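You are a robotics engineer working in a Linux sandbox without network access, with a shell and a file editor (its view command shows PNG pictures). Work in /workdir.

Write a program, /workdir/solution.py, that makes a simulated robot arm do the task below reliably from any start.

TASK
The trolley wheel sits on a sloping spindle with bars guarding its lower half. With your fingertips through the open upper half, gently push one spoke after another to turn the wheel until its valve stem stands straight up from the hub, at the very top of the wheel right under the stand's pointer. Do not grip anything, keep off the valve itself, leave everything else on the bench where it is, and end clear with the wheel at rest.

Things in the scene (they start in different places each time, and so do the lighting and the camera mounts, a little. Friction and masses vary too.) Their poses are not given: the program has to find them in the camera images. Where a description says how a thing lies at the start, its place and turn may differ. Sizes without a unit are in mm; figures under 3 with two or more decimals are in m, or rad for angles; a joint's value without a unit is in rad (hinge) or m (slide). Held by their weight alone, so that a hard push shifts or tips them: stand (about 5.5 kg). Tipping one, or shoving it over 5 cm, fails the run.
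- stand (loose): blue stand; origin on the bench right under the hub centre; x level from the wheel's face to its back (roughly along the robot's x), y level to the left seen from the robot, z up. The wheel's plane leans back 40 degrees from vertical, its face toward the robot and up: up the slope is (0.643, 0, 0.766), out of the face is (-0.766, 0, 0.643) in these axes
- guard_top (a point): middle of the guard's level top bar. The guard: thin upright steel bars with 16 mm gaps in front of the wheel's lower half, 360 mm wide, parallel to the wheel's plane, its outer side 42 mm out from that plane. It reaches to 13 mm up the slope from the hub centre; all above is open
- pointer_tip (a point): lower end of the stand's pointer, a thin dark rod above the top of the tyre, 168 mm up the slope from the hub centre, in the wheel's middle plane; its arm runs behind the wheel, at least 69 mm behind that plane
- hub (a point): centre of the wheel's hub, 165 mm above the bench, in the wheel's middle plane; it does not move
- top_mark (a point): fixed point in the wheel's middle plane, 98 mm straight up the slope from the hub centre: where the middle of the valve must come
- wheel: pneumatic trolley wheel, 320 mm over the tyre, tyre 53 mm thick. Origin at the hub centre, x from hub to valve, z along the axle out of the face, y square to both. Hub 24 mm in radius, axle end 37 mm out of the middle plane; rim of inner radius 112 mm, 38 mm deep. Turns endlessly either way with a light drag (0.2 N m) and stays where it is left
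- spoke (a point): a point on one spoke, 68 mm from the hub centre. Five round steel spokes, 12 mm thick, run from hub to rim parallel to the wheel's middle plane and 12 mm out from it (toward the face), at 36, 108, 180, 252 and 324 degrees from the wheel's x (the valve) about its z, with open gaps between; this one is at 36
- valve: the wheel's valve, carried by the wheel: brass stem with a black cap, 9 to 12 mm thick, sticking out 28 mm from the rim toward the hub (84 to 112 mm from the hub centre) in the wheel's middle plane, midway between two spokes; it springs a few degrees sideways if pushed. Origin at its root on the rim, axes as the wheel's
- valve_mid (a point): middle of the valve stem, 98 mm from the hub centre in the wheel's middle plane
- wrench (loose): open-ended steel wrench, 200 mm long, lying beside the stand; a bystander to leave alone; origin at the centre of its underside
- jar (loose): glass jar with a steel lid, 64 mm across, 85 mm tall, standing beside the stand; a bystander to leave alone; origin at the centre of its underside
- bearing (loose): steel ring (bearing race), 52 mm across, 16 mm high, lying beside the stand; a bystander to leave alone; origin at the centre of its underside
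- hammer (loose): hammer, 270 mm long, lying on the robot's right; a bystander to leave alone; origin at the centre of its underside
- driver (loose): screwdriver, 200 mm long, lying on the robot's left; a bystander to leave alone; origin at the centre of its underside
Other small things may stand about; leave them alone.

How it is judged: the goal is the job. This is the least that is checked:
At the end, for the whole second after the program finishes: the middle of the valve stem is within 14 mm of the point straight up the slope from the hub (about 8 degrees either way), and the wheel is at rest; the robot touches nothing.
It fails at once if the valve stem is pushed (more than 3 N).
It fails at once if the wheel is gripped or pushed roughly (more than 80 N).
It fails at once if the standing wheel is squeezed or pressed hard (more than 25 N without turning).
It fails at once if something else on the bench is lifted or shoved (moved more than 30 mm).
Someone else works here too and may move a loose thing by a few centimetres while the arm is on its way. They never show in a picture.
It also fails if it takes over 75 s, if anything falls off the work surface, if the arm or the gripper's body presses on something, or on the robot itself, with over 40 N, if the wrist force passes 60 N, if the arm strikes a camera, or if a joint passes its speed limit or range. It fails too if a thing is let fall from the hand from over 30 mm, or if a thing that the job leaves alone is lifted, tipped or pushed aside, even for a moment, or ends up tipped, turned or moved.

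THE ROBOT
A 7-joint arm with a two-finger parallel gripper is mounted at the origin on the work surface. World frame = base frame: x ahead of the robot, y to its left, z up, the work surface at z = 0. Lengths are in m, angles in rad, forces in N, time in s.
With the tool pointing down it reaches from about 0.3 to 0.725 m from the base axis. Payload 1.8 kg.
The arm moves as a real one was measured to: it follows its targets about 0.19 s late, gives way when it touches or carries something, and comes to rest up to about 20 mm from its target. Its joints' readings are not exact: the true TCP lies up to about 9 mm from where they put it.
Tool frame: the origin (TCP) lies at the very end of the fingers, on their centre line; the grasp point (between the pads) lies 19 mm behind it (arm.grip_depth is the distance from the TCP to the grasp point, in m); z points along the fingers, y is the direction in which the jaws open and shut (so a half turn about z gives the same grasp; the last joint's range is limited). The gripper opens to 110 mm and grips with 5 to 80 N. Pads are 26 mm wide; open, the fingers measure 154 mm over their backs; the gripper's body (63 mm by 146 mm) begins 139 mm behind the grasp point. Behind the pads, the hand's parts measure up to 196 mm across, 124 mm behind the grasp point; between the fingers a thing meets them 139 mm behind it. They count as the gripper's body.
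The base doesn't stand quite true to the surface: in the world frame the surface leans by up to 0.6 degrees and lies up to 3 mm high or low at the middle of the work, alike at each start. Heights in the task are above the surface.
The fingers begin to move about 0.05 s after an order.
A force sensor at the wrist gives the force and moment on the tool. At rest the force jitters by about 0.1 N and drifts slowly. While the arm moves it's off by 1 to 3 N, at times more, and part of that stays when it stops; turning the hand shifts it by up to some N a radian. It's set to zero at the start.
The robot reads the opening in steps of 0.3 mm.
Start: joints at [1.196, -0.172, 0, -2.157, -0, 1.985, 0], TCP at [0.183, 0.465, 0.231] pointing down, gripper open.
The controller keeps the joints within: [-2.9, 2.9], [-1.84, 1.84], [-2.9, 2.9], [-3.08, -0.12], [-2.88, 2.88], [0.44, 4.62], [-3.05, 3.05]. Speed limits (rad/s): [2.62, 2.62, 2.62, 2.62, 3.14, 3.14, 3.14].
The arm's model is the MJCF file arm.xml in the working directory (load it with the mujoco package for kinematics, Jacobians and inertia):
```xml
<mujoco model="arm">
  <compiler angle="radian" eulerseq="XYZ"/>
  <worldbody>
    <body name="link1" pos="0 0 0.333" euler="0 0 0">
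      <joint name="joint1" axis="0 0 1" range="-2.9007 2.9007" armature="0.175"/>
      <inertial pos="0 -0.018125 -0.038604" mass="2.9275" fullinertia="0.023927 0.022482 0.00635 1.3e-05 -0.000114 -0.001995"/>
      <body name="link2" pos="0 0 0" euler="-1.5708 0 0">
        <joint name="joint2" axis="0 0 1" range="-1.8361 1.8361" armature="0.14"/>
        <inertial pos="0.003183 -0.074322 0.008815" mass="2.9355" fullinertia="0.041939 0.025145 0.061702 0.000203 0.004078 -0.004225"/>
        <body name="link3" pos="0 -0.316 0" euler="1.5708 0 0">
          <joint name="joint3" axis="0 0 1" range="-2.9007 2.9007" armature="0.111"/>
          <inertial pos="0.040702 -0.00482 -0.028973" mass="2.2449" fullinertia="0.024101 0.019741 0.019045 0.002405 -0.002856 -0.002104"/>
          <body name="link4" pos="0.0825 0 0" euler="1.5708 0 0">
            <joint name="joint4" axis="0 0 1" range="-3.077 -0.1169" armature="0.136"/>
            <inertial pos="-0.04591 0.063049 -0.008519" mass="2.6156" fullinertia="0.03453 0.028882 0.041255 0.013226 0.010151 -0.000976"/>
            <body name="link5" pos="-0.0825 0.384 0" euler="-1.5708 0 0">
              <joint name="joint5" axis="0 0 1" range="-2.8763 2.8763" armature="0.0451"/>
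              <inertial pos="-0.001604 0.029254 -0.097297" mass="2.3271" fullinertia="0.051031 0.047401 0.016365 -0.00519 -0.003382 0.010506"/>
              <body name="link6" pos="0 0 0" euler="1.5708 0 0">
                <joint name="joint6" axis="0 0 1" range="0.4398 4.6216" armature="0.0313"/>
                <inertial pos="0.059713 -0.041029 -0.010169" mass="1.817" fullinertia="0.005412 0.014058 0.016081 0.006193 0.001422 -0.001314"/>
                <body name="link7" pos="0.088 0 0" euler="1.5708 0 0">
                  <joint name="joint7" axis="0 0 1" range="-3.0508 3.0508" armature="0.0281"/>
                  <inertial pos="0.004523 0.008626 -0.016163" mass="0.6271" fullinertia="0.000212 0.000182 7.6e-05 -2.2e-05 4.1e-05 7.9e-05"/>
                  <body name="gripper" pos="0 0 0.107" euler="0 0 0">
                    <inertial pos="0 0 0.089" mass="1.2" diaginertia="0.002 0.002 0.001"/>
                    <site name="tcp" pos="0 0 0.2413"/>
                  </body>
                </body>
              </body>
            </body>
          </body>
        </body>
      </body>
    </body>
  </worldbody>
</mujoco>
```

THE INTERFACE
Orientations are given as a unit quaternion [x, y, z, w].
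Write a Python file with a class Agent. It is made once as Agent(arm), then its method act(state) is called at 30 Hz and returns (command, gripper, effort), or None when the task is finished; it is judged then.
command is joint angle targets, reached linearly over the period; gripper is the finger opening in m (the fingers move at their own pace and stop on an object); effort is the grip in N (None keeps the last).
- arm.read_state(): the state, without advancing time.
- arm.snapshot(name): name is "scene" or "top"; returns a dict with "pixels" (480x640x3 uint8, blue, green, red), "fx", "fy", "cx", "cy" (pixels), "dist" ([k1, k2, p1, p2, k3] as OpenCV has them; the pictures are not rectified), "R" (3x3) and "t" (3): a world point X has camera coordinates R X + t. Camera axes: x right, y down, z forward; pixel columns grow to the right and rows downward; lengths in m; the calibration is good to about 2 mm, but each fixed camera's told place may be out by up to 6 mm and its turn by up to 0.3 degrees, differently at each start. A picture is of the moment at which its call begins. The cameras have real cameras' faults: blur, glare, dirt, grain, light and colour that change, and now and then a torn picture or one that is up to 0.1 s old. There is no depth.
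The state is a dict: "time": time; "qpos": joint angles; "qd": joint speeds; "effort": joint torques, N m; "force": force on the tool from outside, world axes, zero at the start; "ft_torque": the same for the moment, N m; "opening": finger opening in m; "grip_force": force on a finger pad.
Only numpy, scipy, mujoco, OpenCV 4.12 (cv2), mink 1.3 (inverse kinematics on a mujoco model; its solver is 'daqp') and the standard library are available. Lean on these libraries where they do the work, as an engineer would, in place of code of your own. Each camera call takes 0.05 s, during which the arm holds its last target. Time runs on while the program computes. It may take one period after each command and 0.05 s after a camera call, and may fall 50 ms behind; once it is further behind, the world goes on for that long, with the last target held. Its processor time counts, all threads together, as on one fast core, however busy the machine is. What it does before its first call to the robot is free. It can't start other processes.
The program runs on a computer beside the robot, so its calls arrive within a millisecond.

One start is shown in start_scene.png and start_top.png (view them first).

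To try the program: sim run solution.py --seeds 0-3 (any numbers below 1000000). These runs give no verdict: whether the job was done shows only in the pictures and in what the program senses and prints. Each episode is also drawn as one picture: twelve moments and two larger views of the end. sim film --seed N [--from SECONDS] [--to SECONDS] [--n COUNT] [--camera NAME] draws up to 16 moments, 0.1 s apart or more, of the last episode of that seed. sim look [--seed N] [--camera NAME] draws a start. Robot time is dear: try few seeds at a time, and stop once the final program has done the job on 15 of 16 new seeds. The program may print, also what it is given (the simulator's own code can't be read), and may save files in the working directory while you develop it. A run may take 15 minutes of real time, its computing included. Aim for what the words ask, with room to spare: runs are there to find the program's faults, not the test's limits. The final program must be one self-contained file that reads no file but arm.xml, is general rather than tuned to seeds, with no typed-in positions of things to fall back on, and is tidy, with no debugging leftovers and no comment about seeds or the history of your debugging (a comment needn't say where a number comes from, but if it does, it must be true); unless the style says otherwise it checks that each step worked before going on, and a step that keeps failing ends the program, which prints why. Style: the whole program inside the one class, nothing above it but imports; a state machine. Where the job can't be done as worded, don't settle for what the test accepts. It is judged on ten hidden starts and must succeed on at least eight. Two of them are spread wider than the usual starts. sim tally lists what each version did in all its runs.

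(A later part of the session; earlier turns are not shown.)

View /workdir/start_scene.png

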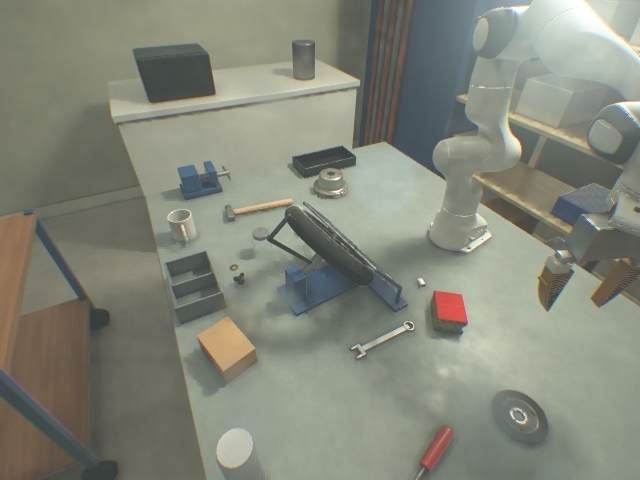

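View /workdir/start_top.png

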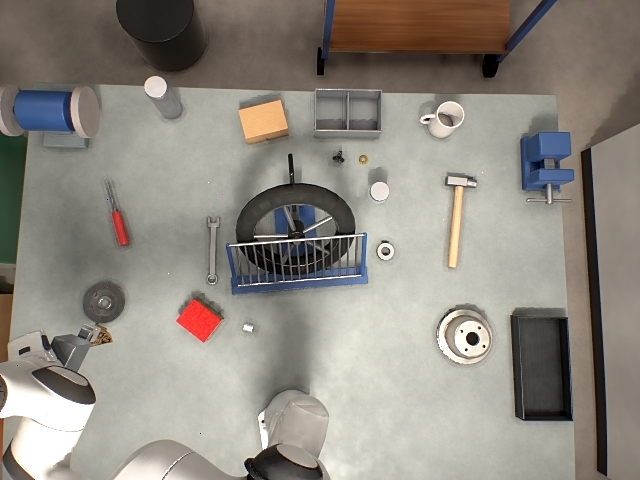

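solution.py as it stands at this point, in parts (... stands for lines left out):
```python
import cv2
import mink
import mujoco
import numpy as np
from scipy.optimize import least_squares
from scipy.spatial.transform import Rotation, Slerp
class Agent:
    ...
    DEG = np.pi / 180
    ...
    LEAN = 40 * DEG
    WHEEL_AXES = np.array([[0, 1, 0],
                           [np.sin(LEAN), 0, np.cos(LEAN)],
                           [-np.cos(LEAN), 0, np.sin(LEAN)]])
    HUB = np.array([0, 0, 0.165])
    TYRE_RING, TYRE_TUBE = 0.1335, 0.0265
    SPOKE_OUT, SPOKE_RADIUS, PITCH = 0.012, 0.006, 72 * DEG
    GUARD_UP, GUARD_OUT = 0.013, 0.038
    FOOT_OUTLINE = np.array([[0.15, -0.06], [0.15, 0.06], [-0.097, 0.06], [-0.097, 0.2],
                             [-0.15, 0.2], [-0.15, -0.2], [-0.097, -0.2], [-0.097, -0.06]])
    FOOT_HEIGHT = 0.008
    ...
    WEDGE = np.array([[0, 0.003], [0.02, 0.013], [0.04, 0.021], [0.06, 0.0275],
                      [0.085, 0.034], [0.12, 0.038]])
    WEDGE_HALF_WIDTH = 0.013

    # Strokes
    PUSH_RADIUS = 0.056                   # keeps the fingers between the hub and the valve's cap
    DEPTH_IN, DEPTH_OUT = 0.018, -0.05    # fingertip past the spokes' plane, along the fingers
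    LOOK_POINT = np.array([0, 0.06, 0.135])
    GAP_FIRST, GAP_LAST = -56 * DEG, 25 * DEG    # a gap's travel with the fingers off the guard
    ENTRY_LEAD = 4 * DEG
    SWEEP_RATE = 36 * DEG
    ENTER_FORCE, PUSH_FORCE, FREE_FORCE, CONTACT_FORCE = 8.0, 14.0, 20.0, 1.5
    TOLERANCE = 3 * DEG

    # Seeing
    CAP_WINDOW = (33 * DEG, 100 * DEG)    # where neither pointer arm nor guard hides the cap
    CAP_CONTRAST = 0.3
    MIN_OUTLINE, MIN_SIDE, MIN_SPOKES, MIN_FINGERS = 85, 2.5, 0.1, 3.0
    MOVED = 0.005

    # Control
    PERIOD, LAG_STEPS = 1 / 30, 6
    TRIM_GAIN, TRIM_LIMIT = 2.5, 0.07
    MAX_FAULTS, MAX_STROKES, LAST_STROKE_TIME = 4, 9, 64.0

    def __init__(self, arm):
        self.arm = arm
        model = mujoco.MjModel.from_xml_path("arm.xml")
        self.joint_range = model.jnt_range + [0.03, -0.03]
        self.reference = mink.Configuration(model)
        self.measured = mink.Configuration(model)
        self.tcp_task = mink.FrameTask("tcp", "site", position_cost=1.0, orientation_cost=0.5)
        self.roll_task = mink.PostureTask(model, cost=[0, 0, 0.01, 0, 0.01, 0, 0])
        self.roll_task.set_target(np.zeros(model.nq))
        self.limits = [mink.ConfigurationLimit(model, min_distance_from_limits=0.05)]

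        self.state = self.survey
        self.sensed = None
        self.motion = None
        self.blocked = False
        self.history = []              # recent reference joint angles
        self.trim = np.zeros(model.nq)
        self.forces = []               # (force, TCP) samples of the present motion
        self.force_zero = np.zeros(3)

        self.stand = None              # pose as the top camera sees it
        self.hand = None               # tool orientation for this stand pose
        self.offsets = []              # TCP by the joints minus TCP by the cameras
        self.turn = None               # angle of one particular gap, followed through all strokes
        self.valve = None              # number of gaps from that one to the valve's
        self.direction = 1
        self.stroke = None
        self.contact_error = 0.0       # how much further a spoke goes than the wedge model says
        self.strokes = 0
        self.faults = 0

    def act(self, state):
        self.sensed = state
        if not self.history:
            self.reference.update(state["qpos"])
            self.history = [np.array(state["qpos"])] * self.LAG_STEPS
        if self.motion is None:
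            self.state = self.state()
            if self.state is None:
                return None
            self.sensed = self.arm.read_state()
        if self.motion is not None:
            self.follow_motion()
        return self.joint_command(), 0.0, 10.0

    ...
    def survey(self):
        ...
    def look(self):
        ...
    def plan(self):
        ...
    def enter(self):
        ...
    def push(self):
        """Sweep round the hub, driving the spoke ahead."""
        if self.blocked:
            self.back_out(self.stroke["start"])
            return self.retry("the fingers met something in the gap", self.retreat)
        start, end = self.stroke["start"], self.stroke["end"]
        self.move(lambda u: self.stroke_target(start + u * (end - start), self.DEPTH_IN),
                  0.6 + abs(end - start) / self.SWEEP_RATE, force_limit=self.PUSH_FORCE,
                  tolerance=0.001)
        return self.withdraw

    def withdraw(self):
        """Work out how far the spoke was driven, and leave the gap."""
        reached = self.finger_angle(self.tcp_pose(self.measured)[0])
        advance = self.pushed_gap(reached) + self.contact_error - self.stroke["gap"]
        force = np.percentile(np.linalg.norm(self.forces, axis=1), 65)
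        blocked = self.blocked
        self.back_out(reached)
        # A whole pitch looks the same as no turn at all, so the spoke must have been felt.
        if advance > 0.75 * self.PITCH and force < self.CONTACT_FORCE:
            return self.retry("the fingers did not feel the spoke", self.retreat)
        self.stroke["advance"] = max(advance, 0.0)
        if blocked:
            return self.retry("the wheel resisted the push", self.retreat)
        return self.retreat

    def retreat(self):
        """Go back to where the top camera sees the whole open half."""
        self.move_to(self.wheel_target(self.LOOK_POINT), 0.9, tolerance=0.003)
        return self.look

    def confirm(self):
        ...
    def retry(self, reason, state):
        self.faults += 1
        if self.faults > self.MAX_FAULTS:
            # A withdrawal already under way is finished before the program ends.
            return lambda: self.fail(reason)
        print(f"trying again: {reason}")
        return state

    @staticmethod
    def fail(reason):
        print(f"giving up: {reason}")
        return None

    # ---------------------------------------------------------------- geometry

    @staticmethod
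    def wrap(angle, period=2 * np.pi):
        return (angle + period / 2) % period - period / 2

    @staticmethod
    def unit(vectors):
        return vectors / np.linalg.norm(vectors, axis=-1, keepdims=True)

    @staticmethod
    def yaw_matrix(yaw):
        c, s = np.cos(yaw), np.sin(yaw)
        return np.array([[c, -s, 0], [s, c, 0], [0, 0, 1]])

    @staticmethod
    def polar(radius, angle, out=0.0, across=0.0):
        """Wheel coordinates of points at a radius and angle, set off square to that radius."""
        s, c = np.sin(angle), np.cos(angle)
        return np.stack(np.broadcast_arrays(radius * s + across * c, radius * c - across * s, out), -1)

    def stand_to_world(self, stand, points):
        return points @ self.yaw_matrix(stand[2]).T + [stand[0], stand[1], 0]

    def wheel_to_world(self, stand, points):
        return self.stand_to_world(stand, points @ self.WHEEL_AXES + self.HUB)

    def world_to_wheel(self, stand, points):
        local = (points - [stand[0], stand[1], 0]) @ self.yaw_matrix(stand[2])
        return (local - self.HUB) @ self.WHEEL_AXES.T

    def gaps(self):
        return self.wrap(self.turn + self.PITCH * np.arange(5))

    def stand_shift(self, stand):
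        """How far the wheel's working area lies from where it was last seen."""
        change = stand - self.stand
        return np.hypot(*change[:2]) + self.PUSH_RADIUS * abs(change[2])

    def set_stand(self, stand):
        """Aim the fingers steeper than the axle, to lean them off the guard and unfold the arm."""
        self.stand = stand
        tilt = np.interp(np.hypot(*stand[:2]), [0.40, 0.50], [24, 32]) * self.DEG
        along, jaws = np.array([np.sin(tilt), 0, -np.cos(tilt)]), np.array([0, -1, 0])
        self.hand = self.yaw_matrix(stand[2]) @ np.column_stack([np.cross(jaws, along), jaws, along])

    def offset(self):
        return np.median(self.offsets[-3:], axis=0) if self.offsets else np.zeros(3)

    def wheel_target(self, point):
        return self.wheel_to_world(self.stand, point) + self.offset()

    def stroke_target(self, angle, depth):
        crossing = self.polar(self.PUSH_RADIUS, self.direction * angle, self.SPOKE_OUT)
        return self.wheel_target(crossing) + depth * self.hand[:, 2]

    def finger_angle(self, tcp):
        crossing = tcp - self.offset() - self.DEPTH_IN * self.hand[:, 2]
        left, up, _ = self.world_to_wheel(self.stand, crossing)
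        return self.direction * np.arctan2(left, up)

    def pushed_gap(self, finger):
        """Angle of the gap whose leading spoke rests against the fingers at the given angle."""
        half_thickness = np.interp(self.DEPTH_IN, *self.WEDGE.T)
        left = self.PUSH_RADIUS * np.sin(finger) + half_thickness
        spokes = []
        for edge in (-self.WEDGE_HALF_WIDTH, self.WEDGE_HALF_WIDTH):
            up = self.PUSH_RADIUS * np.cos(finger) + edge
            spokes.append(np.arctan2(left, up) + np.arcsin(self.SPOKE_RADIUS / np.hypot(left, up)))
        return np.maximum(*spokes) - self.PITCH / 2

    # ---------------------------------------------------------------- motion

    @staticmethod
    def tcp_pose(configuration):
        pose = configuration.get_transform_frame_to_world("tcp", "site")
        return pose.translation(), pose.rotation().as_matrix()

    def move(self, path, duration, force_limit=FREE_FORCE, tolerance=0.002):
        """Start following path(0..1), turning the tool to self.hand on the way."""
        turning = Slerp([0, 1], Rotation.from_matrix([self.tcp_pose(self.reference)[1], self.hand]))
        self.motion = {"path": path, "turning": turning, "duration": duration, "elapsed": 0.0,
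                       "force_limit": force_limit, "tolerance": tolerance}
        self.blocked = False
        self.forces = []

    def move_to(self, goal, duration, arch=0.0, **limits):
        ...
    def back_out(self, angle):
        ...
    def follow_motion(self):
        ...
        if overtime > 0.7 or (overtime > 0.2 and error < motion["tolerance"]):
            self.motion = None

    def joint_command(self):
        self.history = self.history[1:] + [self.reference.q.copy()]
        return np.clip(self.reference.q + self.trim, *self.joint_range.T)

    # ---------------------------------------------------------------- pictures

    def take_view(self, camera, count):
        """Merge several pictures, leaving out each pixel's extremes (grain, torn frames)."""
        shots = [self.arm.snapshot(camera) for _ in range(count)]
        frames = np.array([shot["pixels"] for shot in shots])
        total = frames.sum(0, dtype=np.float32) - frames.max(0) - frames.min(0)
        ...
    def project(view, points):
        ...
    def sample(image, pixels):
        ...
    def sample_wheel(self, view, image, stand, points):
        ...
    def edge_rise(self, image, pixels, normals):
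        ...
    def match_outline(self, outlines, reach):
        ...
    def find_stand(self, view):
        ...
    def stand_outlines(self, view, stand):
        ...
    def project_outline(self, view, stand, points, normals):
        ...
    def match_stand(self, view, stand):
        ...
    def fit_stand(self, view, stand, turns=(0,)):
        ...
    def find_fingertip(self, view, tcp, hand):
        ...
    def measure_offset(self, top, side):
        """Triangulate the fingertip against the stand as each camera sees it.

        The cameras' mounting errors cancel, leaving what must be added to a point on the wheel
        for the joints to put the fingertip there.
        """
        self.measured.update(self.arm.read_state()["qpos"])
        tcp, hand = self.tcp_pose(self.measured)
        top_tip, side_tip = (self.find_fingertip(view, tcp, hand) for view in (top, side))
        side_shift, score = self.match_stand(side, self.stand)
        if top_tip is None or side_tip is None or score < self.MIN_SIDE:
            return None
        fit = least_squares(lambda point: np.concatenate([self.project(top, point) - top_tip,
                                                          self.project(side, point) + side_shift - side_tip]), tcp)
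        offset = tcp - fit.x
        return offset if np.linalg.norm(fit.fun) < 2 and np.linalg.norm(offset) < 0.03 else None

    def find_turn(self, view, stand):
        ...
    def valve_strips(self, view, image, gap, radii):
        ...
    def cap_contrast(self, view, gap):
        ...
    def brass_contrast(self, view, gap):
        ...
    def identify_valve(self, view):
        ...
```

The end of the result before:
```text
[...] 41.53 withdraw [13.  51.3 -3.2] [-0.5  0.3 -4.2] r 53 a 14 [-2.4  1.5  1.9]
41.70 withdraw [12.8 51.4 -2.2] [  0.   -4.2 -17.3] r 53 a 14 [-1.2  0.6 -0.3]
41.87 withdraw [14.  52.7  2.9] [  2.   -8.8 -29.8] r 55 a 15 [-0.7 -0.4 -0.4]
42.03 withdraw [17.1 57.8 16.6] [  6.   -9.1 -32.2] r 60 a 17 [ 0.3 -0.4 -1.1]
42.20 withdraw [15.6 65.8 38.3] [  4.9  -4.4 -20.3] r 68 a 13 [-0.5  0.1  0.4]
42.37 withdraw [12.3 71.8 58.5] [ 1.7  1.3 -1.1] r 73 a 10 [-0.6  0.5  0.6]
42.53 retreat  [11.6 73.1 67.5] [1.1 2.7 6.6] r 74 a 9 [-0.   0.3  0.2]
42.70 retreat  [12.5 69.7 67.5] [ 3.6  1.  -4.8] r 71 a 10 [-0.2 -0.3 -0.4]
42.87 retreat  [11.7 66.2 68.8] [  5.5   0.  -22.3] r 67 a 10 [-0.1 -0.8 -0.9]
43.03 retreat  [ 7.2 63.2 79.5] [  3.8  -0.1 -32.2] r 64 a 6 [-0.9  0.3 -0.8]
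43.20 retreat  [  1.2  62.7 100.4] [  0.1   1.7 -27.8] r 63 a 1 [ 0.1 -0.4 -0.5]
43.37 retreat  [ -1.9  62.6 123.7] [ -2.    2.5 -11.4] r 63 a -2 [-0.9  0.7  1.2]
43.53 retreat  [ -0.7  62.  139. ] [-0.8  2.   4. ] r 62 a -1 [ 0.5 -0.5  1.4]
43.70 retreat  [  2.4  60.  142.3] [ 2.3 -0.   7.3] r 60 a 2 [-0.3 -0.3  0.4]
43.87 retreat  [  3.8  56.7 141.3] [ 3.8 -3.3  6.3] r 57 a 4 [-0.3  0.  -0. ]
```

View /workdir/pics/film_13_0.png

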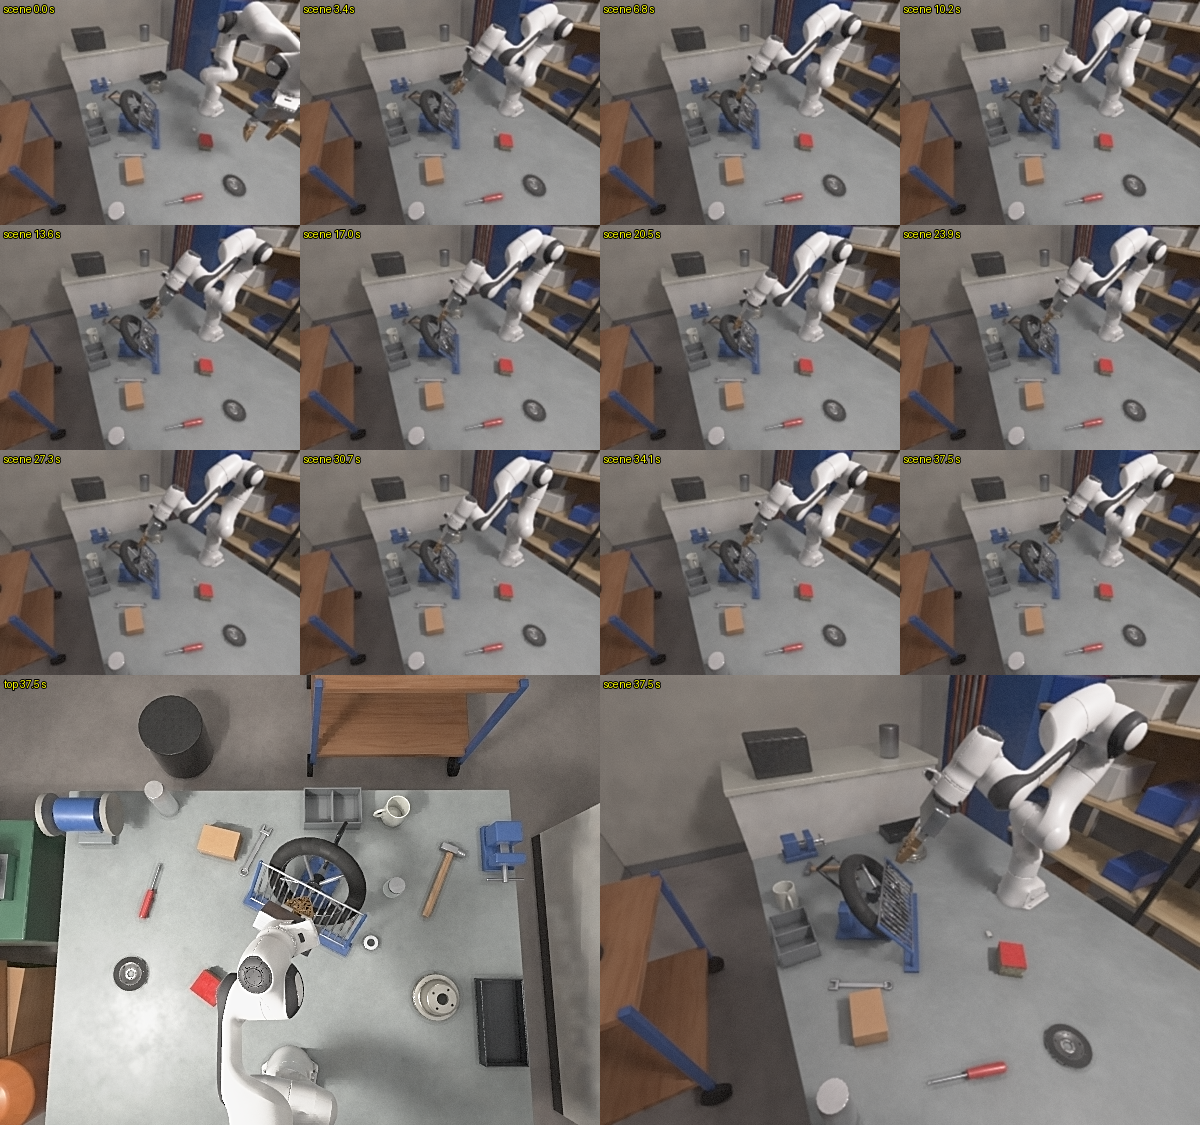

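```bash
cd /workdir; cat > id.py <<'E'
import pickle,glob,numpy as np,mujoco
np.set_printoptions(precision=3,suppress=True,linewidth=170)
m=mujoco.MjModel.from_xml_path('arm.xml');d=mujoco.MjData(m)
Ls=[pickle.load(open(f,'rb'))['log'] for f in sorted(glob.glob('data/dry*'))]
D=[]
for L in Ls:
    t=np.array([l['time'] for l in L]);q,qd,c,e=[np.array([l[k] for l in L]) for k in('qpos','qd','cmd','effort')]
    qdd=np.gradient(qd,t,axis=0);G=[];I=[]
    for a,b,cc in zip(q,qd,qdd):
        d.qpos[:]=a;d.qvel[:]=b;mujoco.mj_forward(m,d);G.append(d.qfrc_bias.copy());r=np.zeros(7);mujoco.mj_mulM(m,d,r,cc);I.append(r)
    D.append((t,q,qd,c,e,np.array(G),np.array(I),qdd))
print(D[0][4][150],D[0][5][150])
for j in range(7):
    best=[]
    for dl in np.arange(0,.16,.01):
        A=[];B=[];E=[]
        for t,q,qd,c,e,G,I,qdd in D:
            tt=np.ravel(np.c_[t,t+1/30-1e-4]);cc=np.ravel(np.c_[np.r_[q[0,j],c[:-1,j]],c[:,j]]);o=np.argsort(tt,kind='stable')
            u=np.interp(t-dl,tt[o],cc[o]);k=(abs(qd[:,j])>.015)&(t>1.4)
            A.append(np.c_[qd[:,j],I[:,j],np.sign(qd[:,j]),np.ones(len(t)),G[:,j]][k]);B.append((u-q[:,j])[k])
        A,B=np.vstack(A),np.concatenate(B);x=np.linalg.lstsq(A,B,rcond=None)[0];best.append((np.std(A@x-B),dl,x))
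    b=min(best,key=lambda b:b[0]);print(j+1,'rms %.4f delay %.2f'%b[:2],'[qd,Mqdd,sgn,1,G]',b[2]*1e3,np.array([x[0] for x in best[::2]])*1e3)
E
python id.py
```

```text
[ -0.381 -11.777  -0.914  25.789  -0.083   4.409   0.293] [  0.    -10.362  -0.904  26.193   0.716   3.808  -0.028]
1 rms 0.0028 delay 0.09 [qd,Mqdd,sgn,1,G] [99.28   8.891  6.483 -0.236 22.532] [3.842 3.426 3.1   2.894 2.81  2.832 2.944 3.111]
2 rms 0.0051 delay 0.10 [qd,Mqdd,sgn,1,G] [152.234   8.993  14.16  -22.097  -0.178] [9.218 7.822 6.65  5.798 5.294 5.108 5.18  5.423]
3 rms 0.0041 delay 0.06 [qd,Mqdd,sgn,1,G] [85.119  7.226  7.642  2.107 -0.384] [4.491 4.29  4.174 4.135 4.163 4.247 4.363 4.51 ]
4 rms 0.0071 delay 0.15 [qd,Mqdd,sgn,1,G] [ 106.645   -3.598   11.79  -193.695    6.996] [13.315 11.993 10.779  9.711  8.819  8.089  7.575  7.24 ]
5 rms 0.0033 delay 0.03 [qd,Mqdd,sgn,1,G] [102.904  -6.397  24.942 -17.708  32.721] [3.429 3.307 3.31  3.423 3.616 3.869 4.14  4.431]
6 rms 0.0048 delay 0.13 [qd,Mqdd,sgn,1,G] [ 43.77   -1.549  22.398  50.086 -14.009] [12.123 10.239  8.524  7.076  5.973  5.199  4.864  4.824]
7 rms 0.0069 delay 0.12 [qd,Mqdd,sgn,1,G] [  45.21    -7.844   21.307    0.171 -267.349] [7.276 7.156 7.067 7.003 6.962 6.939 6.936 6.949]
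```

```bash
cd /workdir; cat > id2.py <<'E'
exec(open('id.py').read().split('print(D[0]')[0])
def jac(q):
    d.qpos[:]=q;mujoco.mj_forward(m,d);J=np.zeros((6,7));mujoco.mj_jacBody(m,d,J[:3],J[3:],m.body('gripper').id);return J
for dl in np.arange(0,.12,.015):
    A=[];B=[]
    for t,q,qd,c,e,G,I,qdd in D:
        tt=np.ravel(np.c_[t,t+1/30-1e-4]);o=np.argsort(tt,kind='stable')
        u=np.stack([np.interp(t-dl,tt[o],np.ravel(np.c_[np.r_[q[0,j],c[:-1,j]],c[:,j]])[o]) for j in range(7)],1)
        for i in np.where(t>1.4)[0]:
            J=jac(q[i]);er=u[i]-q[i];P=J[:3].T@J[:3];R=J[3:].T@J[3:]
            A.append(np.c_[np.diag(er),np.diag(-qd[i]),P@er,R@er,-P@qd[i],-R@qd[i],np.eye(7)]);B.append(e[i]-G[i])
    A,B=np.vstack(A),np.concatenate(B);x=np.linalg.lstsq(A,B,rcond=None)[0];print('%.3f %.3f'%(dl,np.std(A@x-B)),x.round(1))
for j in range(7):
    A=[];B=[]
    for t,q,qd,c,e,G,I,qdd in D:
        k=(abs(qd[:,j])>.015)&(t>1.4);A.append(np.c_[qd[:,j],np.sign(qd[:,j]),np.ones(len(t))][k]);B.append((e-G-I)[k,j])
    A,B=np.vstack(A),np.concatenate(B);x=np.linalg.lstsq(A,B,rcond=None)[0];print(j+1,x,np.std(A@x-B))
E
python id2.py
```

```text
0.000 0.188 [ 32.1  18.8  25.3  21.4  36.5  20.4  11.6   5.7   5.    4.3   5.9   6.    2.4   2.1 276.3   8.2  39.6   1.9   0.   -0.2   0.   -0.1   0.    0.1  -0.1]
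0.015 0.156 [ 34.2  20.5  30.1  22.7  36.5  21.9  11.4   5.9   5.5   4.9   6.1   5.6   2.4   1.9 307.2   9.6  40.    2.    0.   -0.2   0.   -0.    0.    0.1  -0.1]
0.030 0.121 [ 36.5  22.7  35.7  23.9  36.3  23.2  11.    6.1   6.1   5.4   6.2   5.2   2.4   1.7 338.8  11.3  39.4   2.   -0.   -0.1  -0.    0.    0.    0.   -0.1]
0.045 0.091 [ 38.5  25.4  40.7  25.   36.   24.2  10.6   6.2   6.7   5.8   6.2   4.7   2.2   1.5 365.7  13.   37.3   2.   -0.   -0.1  -0.    0.    0.    0.   -0.1]
0.060 0.077 [ 40.5  28.6  45.1  25.9  35.7  24.8  10.1   6.2   7.4   5.9   6.1   4.2   2.    1.3 387.8  14.6  33.8   2.   -0.   -0.   -0.    0.1   0.    0.   -0.1]
0.075 0.092 [ 42.2  31.9  48.   26.6  35.3  25.    9.6   6.1   7.9   5.6   6.    3.7   1.7   1.1 402.2  16.   28.9   1.9  -0.    0.   -0.1   0.1   0.    0.   -0.1]
0.090 0.126 [ 43.6  35.1  49.3  27.1  34.9  25.1   9.2   5.8   8.2   5.2   5.8   3.2   1.3   1.  408.6  17.   22.9   1.7  -0.    0.1  -0.1   0.1   0.    0.   -0.1]
0.105 0.168 [ 44.5  37.7  49.   27.4  34.5  25.    8.9   5.4   8.3   4.5   5.5   2.7   0.9   0.8 406.5  17.6  16.2   1.5  -0.    0.1  -0.1   0.1   0.    0.   -0.1]
1 [0.302 0.67  0.13 ] 0.15799680690804008
2 [ 0.206  0.798 -0.732] 0.11249167590645666
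3 [-0.514  0.699  0.129] 0.1953282243480744
4 [-0.133  0.838 -0.519] 0.10034095188135721
5 [-0.175  0.899  0.085] 0.06074419668825975
6 [ 0.03   0.79  -0.252] 0.06521404319862859
7 [-0.034  0.352  0.005] 0.06049081804510639
```

```bash
cd /workdir; python - <<'E'
s=open('solution.py').read()
def rep(a,b):
    global s
    assert a in s,a; s=s.replace(a,b)
def between(a,b,new):
    global s
    i=s.index(a);j=s.index(b,i);s=s[:i]+new+s[j:]
between('    # Control','    MAX_FAULTS','''    # The arm's servo, as fitted to logged motions: springs and dampers at joints and flange
    JOINT_STIFFNESS = np.array([40, 30, 48, 25, 35, 25, 10])
    JOINT_DAMPING = np.array([6.2, 7.4, 5.9, 6.1, 4.2, 2.0, 1.3])
    FLANGE_STIFFNESS, FLANGE_DAMPING = np.repeat([400, 15], 3), np.repeat([34, 2], 3)
    JOINT_FRICTION = np.array([0.67, 0.8, 0.7, 0.84, 0.9, 0.79, 0.35])
    PERIOD, LAG_STEPS = 1 / 30, 3
    ERROR_GAIN, TRIM_GAIN, TRIM_LIMIT = 1.0, 1.0, 0.03

''')
rep('SWEEP_RATE = 36 * DEG','SWEEP_RATE, CREEP_RATE, OVERRUN = 30 * DEG, 8 * DEG, 16 * DEG')
rep('''        self.trim = np.zeros(model.nq)
        self.forces = []               # (force, TCP) samples of the present motion''','''        self.trim = np.zeros(model.nq)
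        self.command = None
        self.forces = []               # wrist forces during the present motion''')
between('        self.sensed = state\n','    # ------','''        self.sense(state)
        if self.command is None:
            self.stop_here()
        if self.motion is None:
            self.state = self.state()
            if self.state is None:
                return None
            self.sense(self.arm.read_state())
        if self.motion is not None:
            self.follow_motion()
        return self.command, 0.0, 10.0

''')
between('        start, end = self.stroke["start"]','        advance = self.pushed','''        start, end = self.stroke["start"], self.stroke["end"]
        # The fingers trail their reference under load, so it creeps on until they have arrived.
        duration = 0.4 + max(end - start, 0.0) / self.SWEEP_RATE
        swing = max(end - start - self.CREEP_RATE * duration, 0.0)

        def sweep(time):
            angle = start + swing * self.ease(time / duration) + self.CREEP_RATE * time
            return self.stroke_target(angle, self.DEPTH_IN)

        self.move(sweep, lambda time: self.finger_angle() >= end,
                  duration + self.OVERRUN / self.CREEP_RATE, self.PUSH_FORCE)
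        return self.withdraw

    def withdraw(self):
        """Work out how far the spoke was driven, and leave the gap."""
        reached = self.finger_angle()
''')
rep('''    def finger_angle(self, tcp):
        crossing = tcp -''','''    def finger_angle(self):
        crossing = self.tcp_pose(self.measured)[0] -''')
between('    def move(self','    # ---------------------------------------------------------------- pictures','''    @staticmethod
    def ease(u):
        u = np.clip(u, 0.0, 1.0)
        return u * u * (3 - 2 * u)

    def sense(self, state):
        self.sensed = state
        self.measured.update(state["qpos"])

    def stop_here(self):
        """Put the reference where the arm is, which takes the load off the fingers."""
        self.reference.update(self.measured.q)
        self.history = [self.measured.q] * (self.LAG_STEPS + 1)
        self.command = self.measured.q + self.trim

    def move(self, path, arrived, time_limit, force_limit, turn_time=1.0):
        """Follow path(time) until arrived(time), turning the tool to self.hand on the way."""
        turning = Slerp([0, 1], Rotation.from_matrix([self.tcp_pose(self.reference)[1], self.hand]))
        self.motion = {"path": path, "hand": lambda time: turning(self.ease(time / turn_time)).as_matrix(),
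                       "arrived": arrived, "time_limit": time_limit, "force_limit": force_limit, "time": 0.0}
        self.blocked = False
        self.forces = []

    def move_to(self, goal, duration, arch=0.0, force_limit=FREE_FORCE):
        start = self.tcp_pose(self.reference)[0]

        def line(time):
            u = self.ease(time / duration)
            return start + u * (goal - start) + [0, 0, arch * np.sin(np.pi * u)]

        def arrived(time):
            return time > duration + 0.15 and np.linalg.norm(self.tcp_pose(self.measured)[0] - goal) < 0.003

        self.move(line, arrived, duration + 0.5, force_limit, turn_time=duration)

    def back_out(self, angle):
        """Ease off the spoke, and draw the fingers out along their own line."""
        self.stop_here()
        start = self.tcp_pose(self.reference)[0]
        off, out = (self.stroke_target(angle - self.BACK_OFF, depth) for depth in (self.DEPTH_IN, self.DEPTH_OUT))
        self.move(lambda time: start + (off - start) * self.ease(time / 0.4) + (out - off) * self.ease(time - 0.2),
                  lambda time: False, 1.2, np.inf)

    def follow_motion(self):
        """Advance the reference one period; end the motion on arrival, or on too much force."""
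        motion = self.motion
        self.forces.append(self.sensed["force"] - self.force_zero)
        if np.linalg.norm(np.mean(self.forces[-2:], axis=0)) > motion["force_limit"]:
            self.stop_here()
            self.blocked, self.motion = True, None
            return

        motion["time"] += self.PERIOD
        time = motion["time"]
        self.tcp_task.set_target(mink.SE3.from_rotation_and_translation(
            mink.SO3.from_matrix(motion["hand"](time)), motion["path"](time)))
        for _ in range(2):
            step = mink.solve_ik(self.reference, [self.tcp_task, self.roll_task], 1.0, "daqp",
                                 damping=1e-3, limits=self.limits)
            self.reference.integrate_inplace(step, 1.0)
        self.servo()
        if time >= motion["time_limit"] or motion["arrived"](time):
            self.motion = None

    def servo(self):
        """Lead the reference by what damping and friction will take, and feed back the rest."""
        reference = self.reference.q
        speed = (reference - self.history[-1]) / self.PERIOD
        self.history = self.history[1:] + [reference]
        jacobian = self.reference.get_frame_jacobian("gripper", "body")
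        stiffness = np.diag(self.JOINT_STIFFNESS) + jacobian.T * self.FLANGE_STIFFNESS @ jacobian
        damping = np.diag(self.JOINT_DAMPING) + jacobian.T * self.FLANGE_DAMPING @ jacobian
        lead = np.linalg.solve(stiffness, damping @ speed + self.JOINT_FRICTION * np.tanh(speed / 0.02))
        error = self.history[0] - self.measured.q
        self.trim = np.clip(self.trim + self.TRIM_GAIN * self.PERIOD * error, -self.TRIM_LIMIT, self.TRIM_LIMIT)
        self.command = np.clip(reference + lead + self.ERROR_GAIN * error + self.trim, *self.joint_range.T)

''')
rep('ENTRY_LEAD = 4 * DEG','ENTRY_LEAD, BACK_OFF = 3 * DEG, 6 * DEG')
rep(', 0.9, tolerance=0.003)',', 1.0)')
rep('''        self.measured.update(self.arm.read_state()["qpos"])
''','''        self.sense(self.arm.read_state())
''')
open('solution.py','w').write(s)
E
cat > loc.py <<'E'
from solution import *
import sys
np.set_printoptions(precision=1,suppress=True,linewidth=170)
def run(stand,fs=1.,dl=.06,verbose=False,drag=6,**kw):
    m=mujoco.MjModel.from_xml_path('arm.xml');m.opt.timestep=1/600;m.dof_frictionloss[:]=Agent.JOINT_FRICTION*fs;m.dof_solimp[:,:2]=.999;m.dof_solref[:,0]=.004;m.opt.noslip_iterations=3;d=mujoco.MjData(m)
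    d.qpos[:]=[1.196,-.172,0,-2.157,0,1.985,0];buf=[d.qpos.copy()]*int(dl*600);W=dict(t=.3,F=np.zeros(3),last=d.qpos.copy())
    def st(): return dict(time=d.time,qpos=d.qpos.copy(),force=W['F'].copy())
    class Arm: read_state=staticmethod(st)
    def step(c):
        for i in range(20):
            buf.append(W['last']+(c-W['last'])*(i+1)/20);u=buf.pop(0);mujoco.mj_step1(m,d);J=np.zeros((6,7));mujoco.mj_jacBody(m,d,J[:3],J[3:],8);Jt=np.zeros((3,7));mujoco.mj_jacSite(m,d,Jt,None,0)
            F=np.zeros(3)
            if a.stand is not None and a.stroke:
                p=a.world_to_wheel(stand,d.site_xpos[0]);dep=(.012-p[2])/.95
                if dep>0:
                    x=a.world_to_wheel(stand,d.site_xpos[0]-dep*a.hand[:,2]);an=a.direction*np.arctan2(x[0],x[1]);g=a.wrap(a.direction*W['t']-an+.1,a.PITCH)+an-.1
                    pen=(a.pushed_gap(an)-g)*.055+(dep-.018)*.45
                    if pen>0:
                        f=min(pen*2500,drag);W['t']+=a.direction*max(pen-drag/2500,0)/.055;sp=a.direction*(g+.63)
                        F=np.array([-a.direction*np.cos(sp),a.direction*np.sin(sp),.35])*f@a.WHEEL_AXES@a.yaw_matrix(stand[2]).T
            W['F']=F
            d.qfrc_applied[:]=d.qfrc_bias+np.array([-.1,.73,-.1,.52,-.08,.25,0])+Jt.T@F+(np.diag(a.JOINT_STIFFNESS)+J.T*a.FLANGE_STIFFNESS@J)@(u-d.qpos)-(np.diag(a.JOINT_DAMPING)+J.T*a.FLANGE_DAMPING@J)@d.qvel
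            mujoco.mj_step2(m,d)
        W['last']=c
    class A(Agent):
        def take_view(s,c,n):
            for _ in range(int(n*1.5+3)): step(W['last'])
        def find_stand(s,v): return stand
        def fit_stand(s,v,x): return stand
        def find_turn(s,v,x): return s.wrap(W['t'],s.PITCH)
        def brass_contrast(s,v,g): return 0
        def measure_offset(s,a,b): return np.zeros(3)
        def identify_valve(s,v): s.valve=3; W.setdefault('res',[]).append(s.gaps()[3]*57.3)
    for k,v in kw.items(): setattr(A,k,v)
    a=A(Arm);E={};vm=0
    while True:
        if a.motion is None: nm=a.state.__name__
        r=a.act(st())
        if r is None: break
        step(r[0]);vm=max(vm,abs(d.qvel).max())
        c=mink.Configuration(m);c.update(a.history[1]);p=a.world_to_wheel(stand,d.site_xpos[0]);e=p-a.world_to_wheel(stand,a.tcp_pose(c)[0])
        if nm=='push': E.setdefault('rad',[]).append([np.hypot(*p[:2])-np.hypot(*(p-e)[:2]),e[2]])
        E.setdefault(nm,[]).append(e)
        if verbose: print('%.2f'%d.time,nm,p*1e3,e*1e3,W['F'])
    print(kw,fs,dl,'T %.0f v %.1f'%(d.time,vm),np.array(W['res']),{k:np.abs(v).max(0)*1e3 for k,v in E.items() if k in('plan','enter','rad','withdraw')})
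if __name__=='__main__':
  for kw in [dict(ERROR_GAIN=g,TRIM_GAIN=t,LAG_STEPS=l) for g,t,l in[(1,1,3),(1,1,2),(.6,1,3),(1.5,1,3),(1,2,3),(1,.5,3)]]:
    run(np.array([.567,.04,.48]),**kw); run(np.array([.45,-.1,0]),fs=1.25,dl=.075,**kw)
E
time python loc.py | grep -v ^done
```

```text
{'ERROR_GAIN': 1, 'TRIM_GAIN': 1, 'LAG_STEPS': 3} 1.0 0.06 T 24 v 0.6 [-126.8  -48.3    0.2] {'plan': array([3.4, 4. , 4.6]), 'enter': array([2.6, 3.1, 2.3]), 'rad': array([5.7, 2.7]), 'withdraw': array([ 6.6, 10.8,  4.7])}
{'ERROR_GAIN': 1, 'TRIM_GAIN': 1, 'LAG_STEPS': 3} 1.25 0.075 T 25 v 0.9 [-126.8  -48.    -0. ] {'plan': array([4.3, 5.9, 5.9]), 'enter': array([1.9, 3. , 3.9]), 'rad': array([8. , 1.9]), 'withdraw': array([ 6. , 11.1,  5. ])}
{'ERROR_GAIN': 1, 'TRIM_GAIN': 1, 'LAG_STEPS': 2} 1.0 0.06 T 25 v 0.6 [-126.8  -48.1   -0.1] {'plan': array([4.7, 4.4, 7.2]), 'enter': array([3.6, 3.5, 4.3]), 'rad': array([5.6, 2.7]), 'withdraw': array([ 7. , 11.8,  6.8])}
{'ERROR_GAIN': 1, 'TRIM_GAIN': 1, 'LAG_STEPS': 2} 1.25 0.075 T 25 v 0.9 [-126.8  -48.     0.3] {'plan': array([5.1, 7.2, 8.9]), 'enter': array([2.9, 4.3, 5.7]), 'rad': array([8. , 1.7]), 'withdraw': array([ 5.9, 12.2,  7.1])}
{'ERROR_GAIN': 0.6, 'TRIM_GAIN': 1, 'LAG_STEPS': 3} 1.0 0.06 T 25 v 0.6 [-126.8  -48.    -0. ] {'plan': array([3.1, 4. , 5.1]), 'enter': array([2.3, 3.8, 3.3]), 'rad': array([6.4, 3.3]), 'withdraw': array([ 8.1, 11.7,  5. ])}
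{'ERROR_GAIN': 0.6, 'TRIM_GAIN': 1, 'LAG_STEPS': 3} 1.25 0.075 T 26 v 0.9 [-126.8  -48.1    0. ] {'plan': array([4.5, 5.8, 6.4]), 'enter': array([3.1, 2.9, 4.5]), 'rad': array([9.3, 1.6]), 'withdraw': array([ 8.4, 11.9,  5.3])}
{'ERROR_GAIN': 1.5, 'TRIM_GAIN': 1, 'LAG_STEPS': 3} 1.0 0.06 T 24 v 0.6 [-126.8  -49.6    0.8] {'plan': array([5.3, 3.1, 5.5]), 'enter': array([3.9, 2.4, 2. ]), 'rad': array([8.6, 2.4]), 'withdraw': array([5.9, 8. , 4.8])}
{'ERROR_GAIN': 1.5, 'TRIM_GAIN': 1, 'LAG_STEPS': 3} 1.25 0.075 T 24 v 0.9 [-126.8  -48.8    0.5] {'plan': array([4.7, 7.7, 6. ]), 'enter': array([3.1, 2.5, 2.6]), 'rad': array([6.7, 1.8]), 'withdraw': array([4.3, 9.2, 5.3])}
{'ERROR_GAIN': 1, 'TRIM_GAIN': 2, 'LAG_STEPS': 3} 1.0 0.06 T 23 v 0.6 [-126.8  -48.1   -0.2] {'plan': array([3.8, 3.1, 4.9]), 'enter': array([3.7, 3.6, 3.3]), 'rad': array([5.7, 2.9]), 'withdraw': array([ 6.7, 11.8,  4.8])}
{'ERROR_GAIN': 1, 'TRIM_GAIN': 2, 'LAG_STEPS': 3} 1.25 0.075 T 24 v 0.9 [-126.8  -48.3    0. ] {'plan': array([3.6, 6.6, 6.1]), 'enter': array([2.1, 3.1, 4.7]), 'rad': array([8. , 1.5]), 'withdraw': array([ 6.6, 12.2,  5. ])}
{'ERROR_GAIN': 1, 'TRIM_GAIN': 0.5, 'LAG_STEPS': 3} 1.0 0.06 T 25 v 0.6 [-126.8  -48.5   -0.5] {'plan': array([4.2, 4.2, 4.3]), 'enter': array([2.6, 3.5, 2.3]), 'rad': array([5.7, 2.4]), 'withdraw': array([5.3, 8.8, 4.5])}
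{'ERROR_GAIN': 1, 'TRIM_GAIN': 0.5, 'LAG_STEPS': 3} 1.25 0.075 T 26 v 0.9 [-126.8  -48.5    0.2] {'plan': array([5. , 5.2, 5.8]), 'enter': array([2.2, 3. , 3.6]), 'rad': array([7.6, 1.7]), 'withdraw': array([4.8, 9.4, 5.6])}

real	0m26.180s
user	0m26.407s
sys	0m0.320s
```

```bash
cd /workdir; python - <<'E'
s=open('solution.py').read()
def rep(a,b):
    global s
    assert a in s,a; s=s.replace(a,b)
rep('''        lead = np.linalg.solve(stiffness, damping @ speed + self.JOINT_FRICTION * np.tanh(speed / 0.02))
        error = self.history[0] - self.measured.q
        self.trim = np.clip(self.trim + self.TRIM_GAIN * self.PERIOD * error, -self.TRIM_LIMIT, self.TRIM_LIMIT)
''','''        torque = damping @ speed + self.JOINT_FRICTION * np.tanh(speed / 0.02)
        error = self.history[0] - self.measured.q
        if self.motion["pushing"]:
            force = self.tcp_pose(self.reference)[1].T @ np.mean(self.forces[-4:], axis=0)
            torque -= self.LOAD_SHARE * self.reference.get_frame_jacobian("tcp", "site")[:3].T @ force
        else:
            self.trim = np.clip(self.trim + self.TRIM_GAIN * self.PERIOD * error,
                                -self.TRIM_LIMIT, self.TRIM_LIMIT)
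        lead = np.linalg.solve(stiffness, torque)
''')
rep('what damping and friction will take','what damping, friction and load will take')
rep('turn_time=1.0):','turn_time=1.0, pushing=False):')
rep('"force_limit": force_limit, "time": 0.0}','"force_limit": force_limit,\n                       "pushing": pushing, "time": 0.0}')
rep('self.CREEP_RATE, self.PUSH_FORCE)','self.CREEP_RATE, self.PUSH_FORCE, pushing=True)')
rep('TRIM_LIMIT = 1.0, 1.0, 0.03','TRIM_LIMIT, LOAD_SHARE = 1.0, 1.0, 0.03, 0.6')
open('solution.py','w').write(s)
E
python -c "
from loc import *
for k in (0,.5,.8):
  for g in (.7,1.): run(np.array([.567,.04,.48]),LOAD_SHARE=k,ERROR_GAIN=g); run(np.array([.45,-.1,0]),fs=1.25,dl=.075,LOAD_SHARE=k,ERROR_GAIN=g)" | grep -v ^done
```

```text
{'LOAD_SHARE': 0, 'ERROR_GAIN': 0.7} 1.0 0.06 T 27 v 0.6 [-126.8  -49.4   -0.8] {'plan': array([3.1, 3.7, 4.7]), 'enter': array([2.5, 3.6, 3.4]), 'rad': array([5.3, 3.6]), 'withdraw': array([1.6, 6. , 4. ])}
{'LOAD_SHARE': 0, 'ERROR_GAIN': 0.7} 1.25 0.075 T 27 v 0.9 [-126.8  -49.    -0. ] {'plan': array([3.7, 5.8, 6.2]), 'enter': array([3.4, 2.8, 4.4]), 'rad': array([7.8, 1.7]), 'withdraw': array([1.4, 5.3, 5.8])}
{'LOAD_SHARE': 0, 'ERROR_GAIN': 1.0} 1.0 0.06 T 26 v 0.6 [-126.8  -49.2   -0.7] {'plan': array([3. , 2.8, 4.6]), 'enter': array([3.7, 3. , 2.3]), 'rad': array([5.5, 3. ]), 'withdraw': array([1.6, 5.4, 3.7])}
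{'LOAD_SHARE': 0, 'ERROR_GAIN': 1.0} 1.25 0.075 T 26 v 0.9 [-126.8  -48.7   -0.3] {'plan': array([3.7, 5.9, 5.9]), 'enter': array([2.4, 3. , 3.9]), 'rad': array([7.1, 1.6]), 'withdraw': array([1.3, 5.5, 5.6])}
{'LOAD_SHARE': 0.5, 'ERROR_GAIN': 0.7} 1.0 0.06 T 25 v 0.6 [-126.8  -48.9   -0.8] {'plan': array([3.1, 3.7, 4.7]), 'enter': array([2.5, 3.6, 3.4]), 'rad': array([4.6, 2.8]), 'withdraw': array([1.3, 4.7, 3.8])}
{'LOAD_SHARE': 0.5, 'ERROR_GAIN': 0.7} 1.25 0.075 T 26 v 0.9 [-126.8  -48.5    0.5] {'plan': array([3.7, 5.8, 6.2]), 'enter': array([3.4, 2.8, 4.4]), 'rad': array([7.3, 1.6]), 'withdraw': array([1.2, 4.5, 5.6])}
{'LOAD_SHARE': 0.5, 'ERROR_GAIN': 1.0} 1.0 0.06 T 24 v 0.6 [-126.8  -49.1   -0.6] {'plan': array([3. , 2.5, 4.6]), 'enter': array([3.7, 3. , 2.3]), 'rad': array([5. , 2.3]), 'withdraw': array([1.7, 4.5, 3.4])}
{'LOAD_SHARE': 0.5, 'ERROR_GAIN': 1.0} 1.25 0.075 T 25 v 0.9 [-126.8  -48.4   -0. ] {'plan': array([3.7, 5.9, 5.9]), 'enter': array([2.4, 3. , 3.9]), 'rad': array([6.7, 1.7]), 'withdraw': array([1.1, 4.9, 5.4])}
{'LOAD_SHARE': 0.8, 'ERROR_GAIN': 0.7} 1.0 0.06 T 24 v 0.6 [-126.8  -48.6   -0.9] {'plan': array([3.1, 3.7, 4.7]), 'enter': array([2.5, 3.6, 3.4]), 'rad': array([4.2, 2.5]), 'withdraw': array([1.4, 3.9, 3.8])}
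{'LOAD_SHARE': 0.8, 'ERROR_GAIN': 0.7} 1.25 0.075 T 25 v 0.9 [-126.8  -48.3    0.7] {'plan': array([3.6, 5.8, 6.2]), 'enter': array([3.3, 2.8, 4.4]), 'rad': array([6.6, 1.9]), 'withdraw': array([1.1, 4.5, 5.4])}
{'LOAD_SHARE': 0.8, 'ERROR_GAIN': 1.0} 1.0 0.06 T 23 v 0.6 [-126.8  -48.3   -1. ] {'plan': array([2.9, 2.5, 4.6]), 'enter': array([3.8, 3. , 2.3]), 'rad': array([4.6, 2. ]), 'withdraw': array([1.9, 3.6, 3.3])}
{'LOAD_SHARE': 0.8, 'ERROR_GAIN': 1.0} 1.25 0.075 T 24 v 0.9 [-126.8  -48.2    1. ] {'plan': array([3.7, 5.9, 5.9]), 'enter': array([2.3, 3. , 3.9]), 'rad': array([6.2, 1.9]), 'withdraw': array([1.3, 4.9, 5.2])}
```

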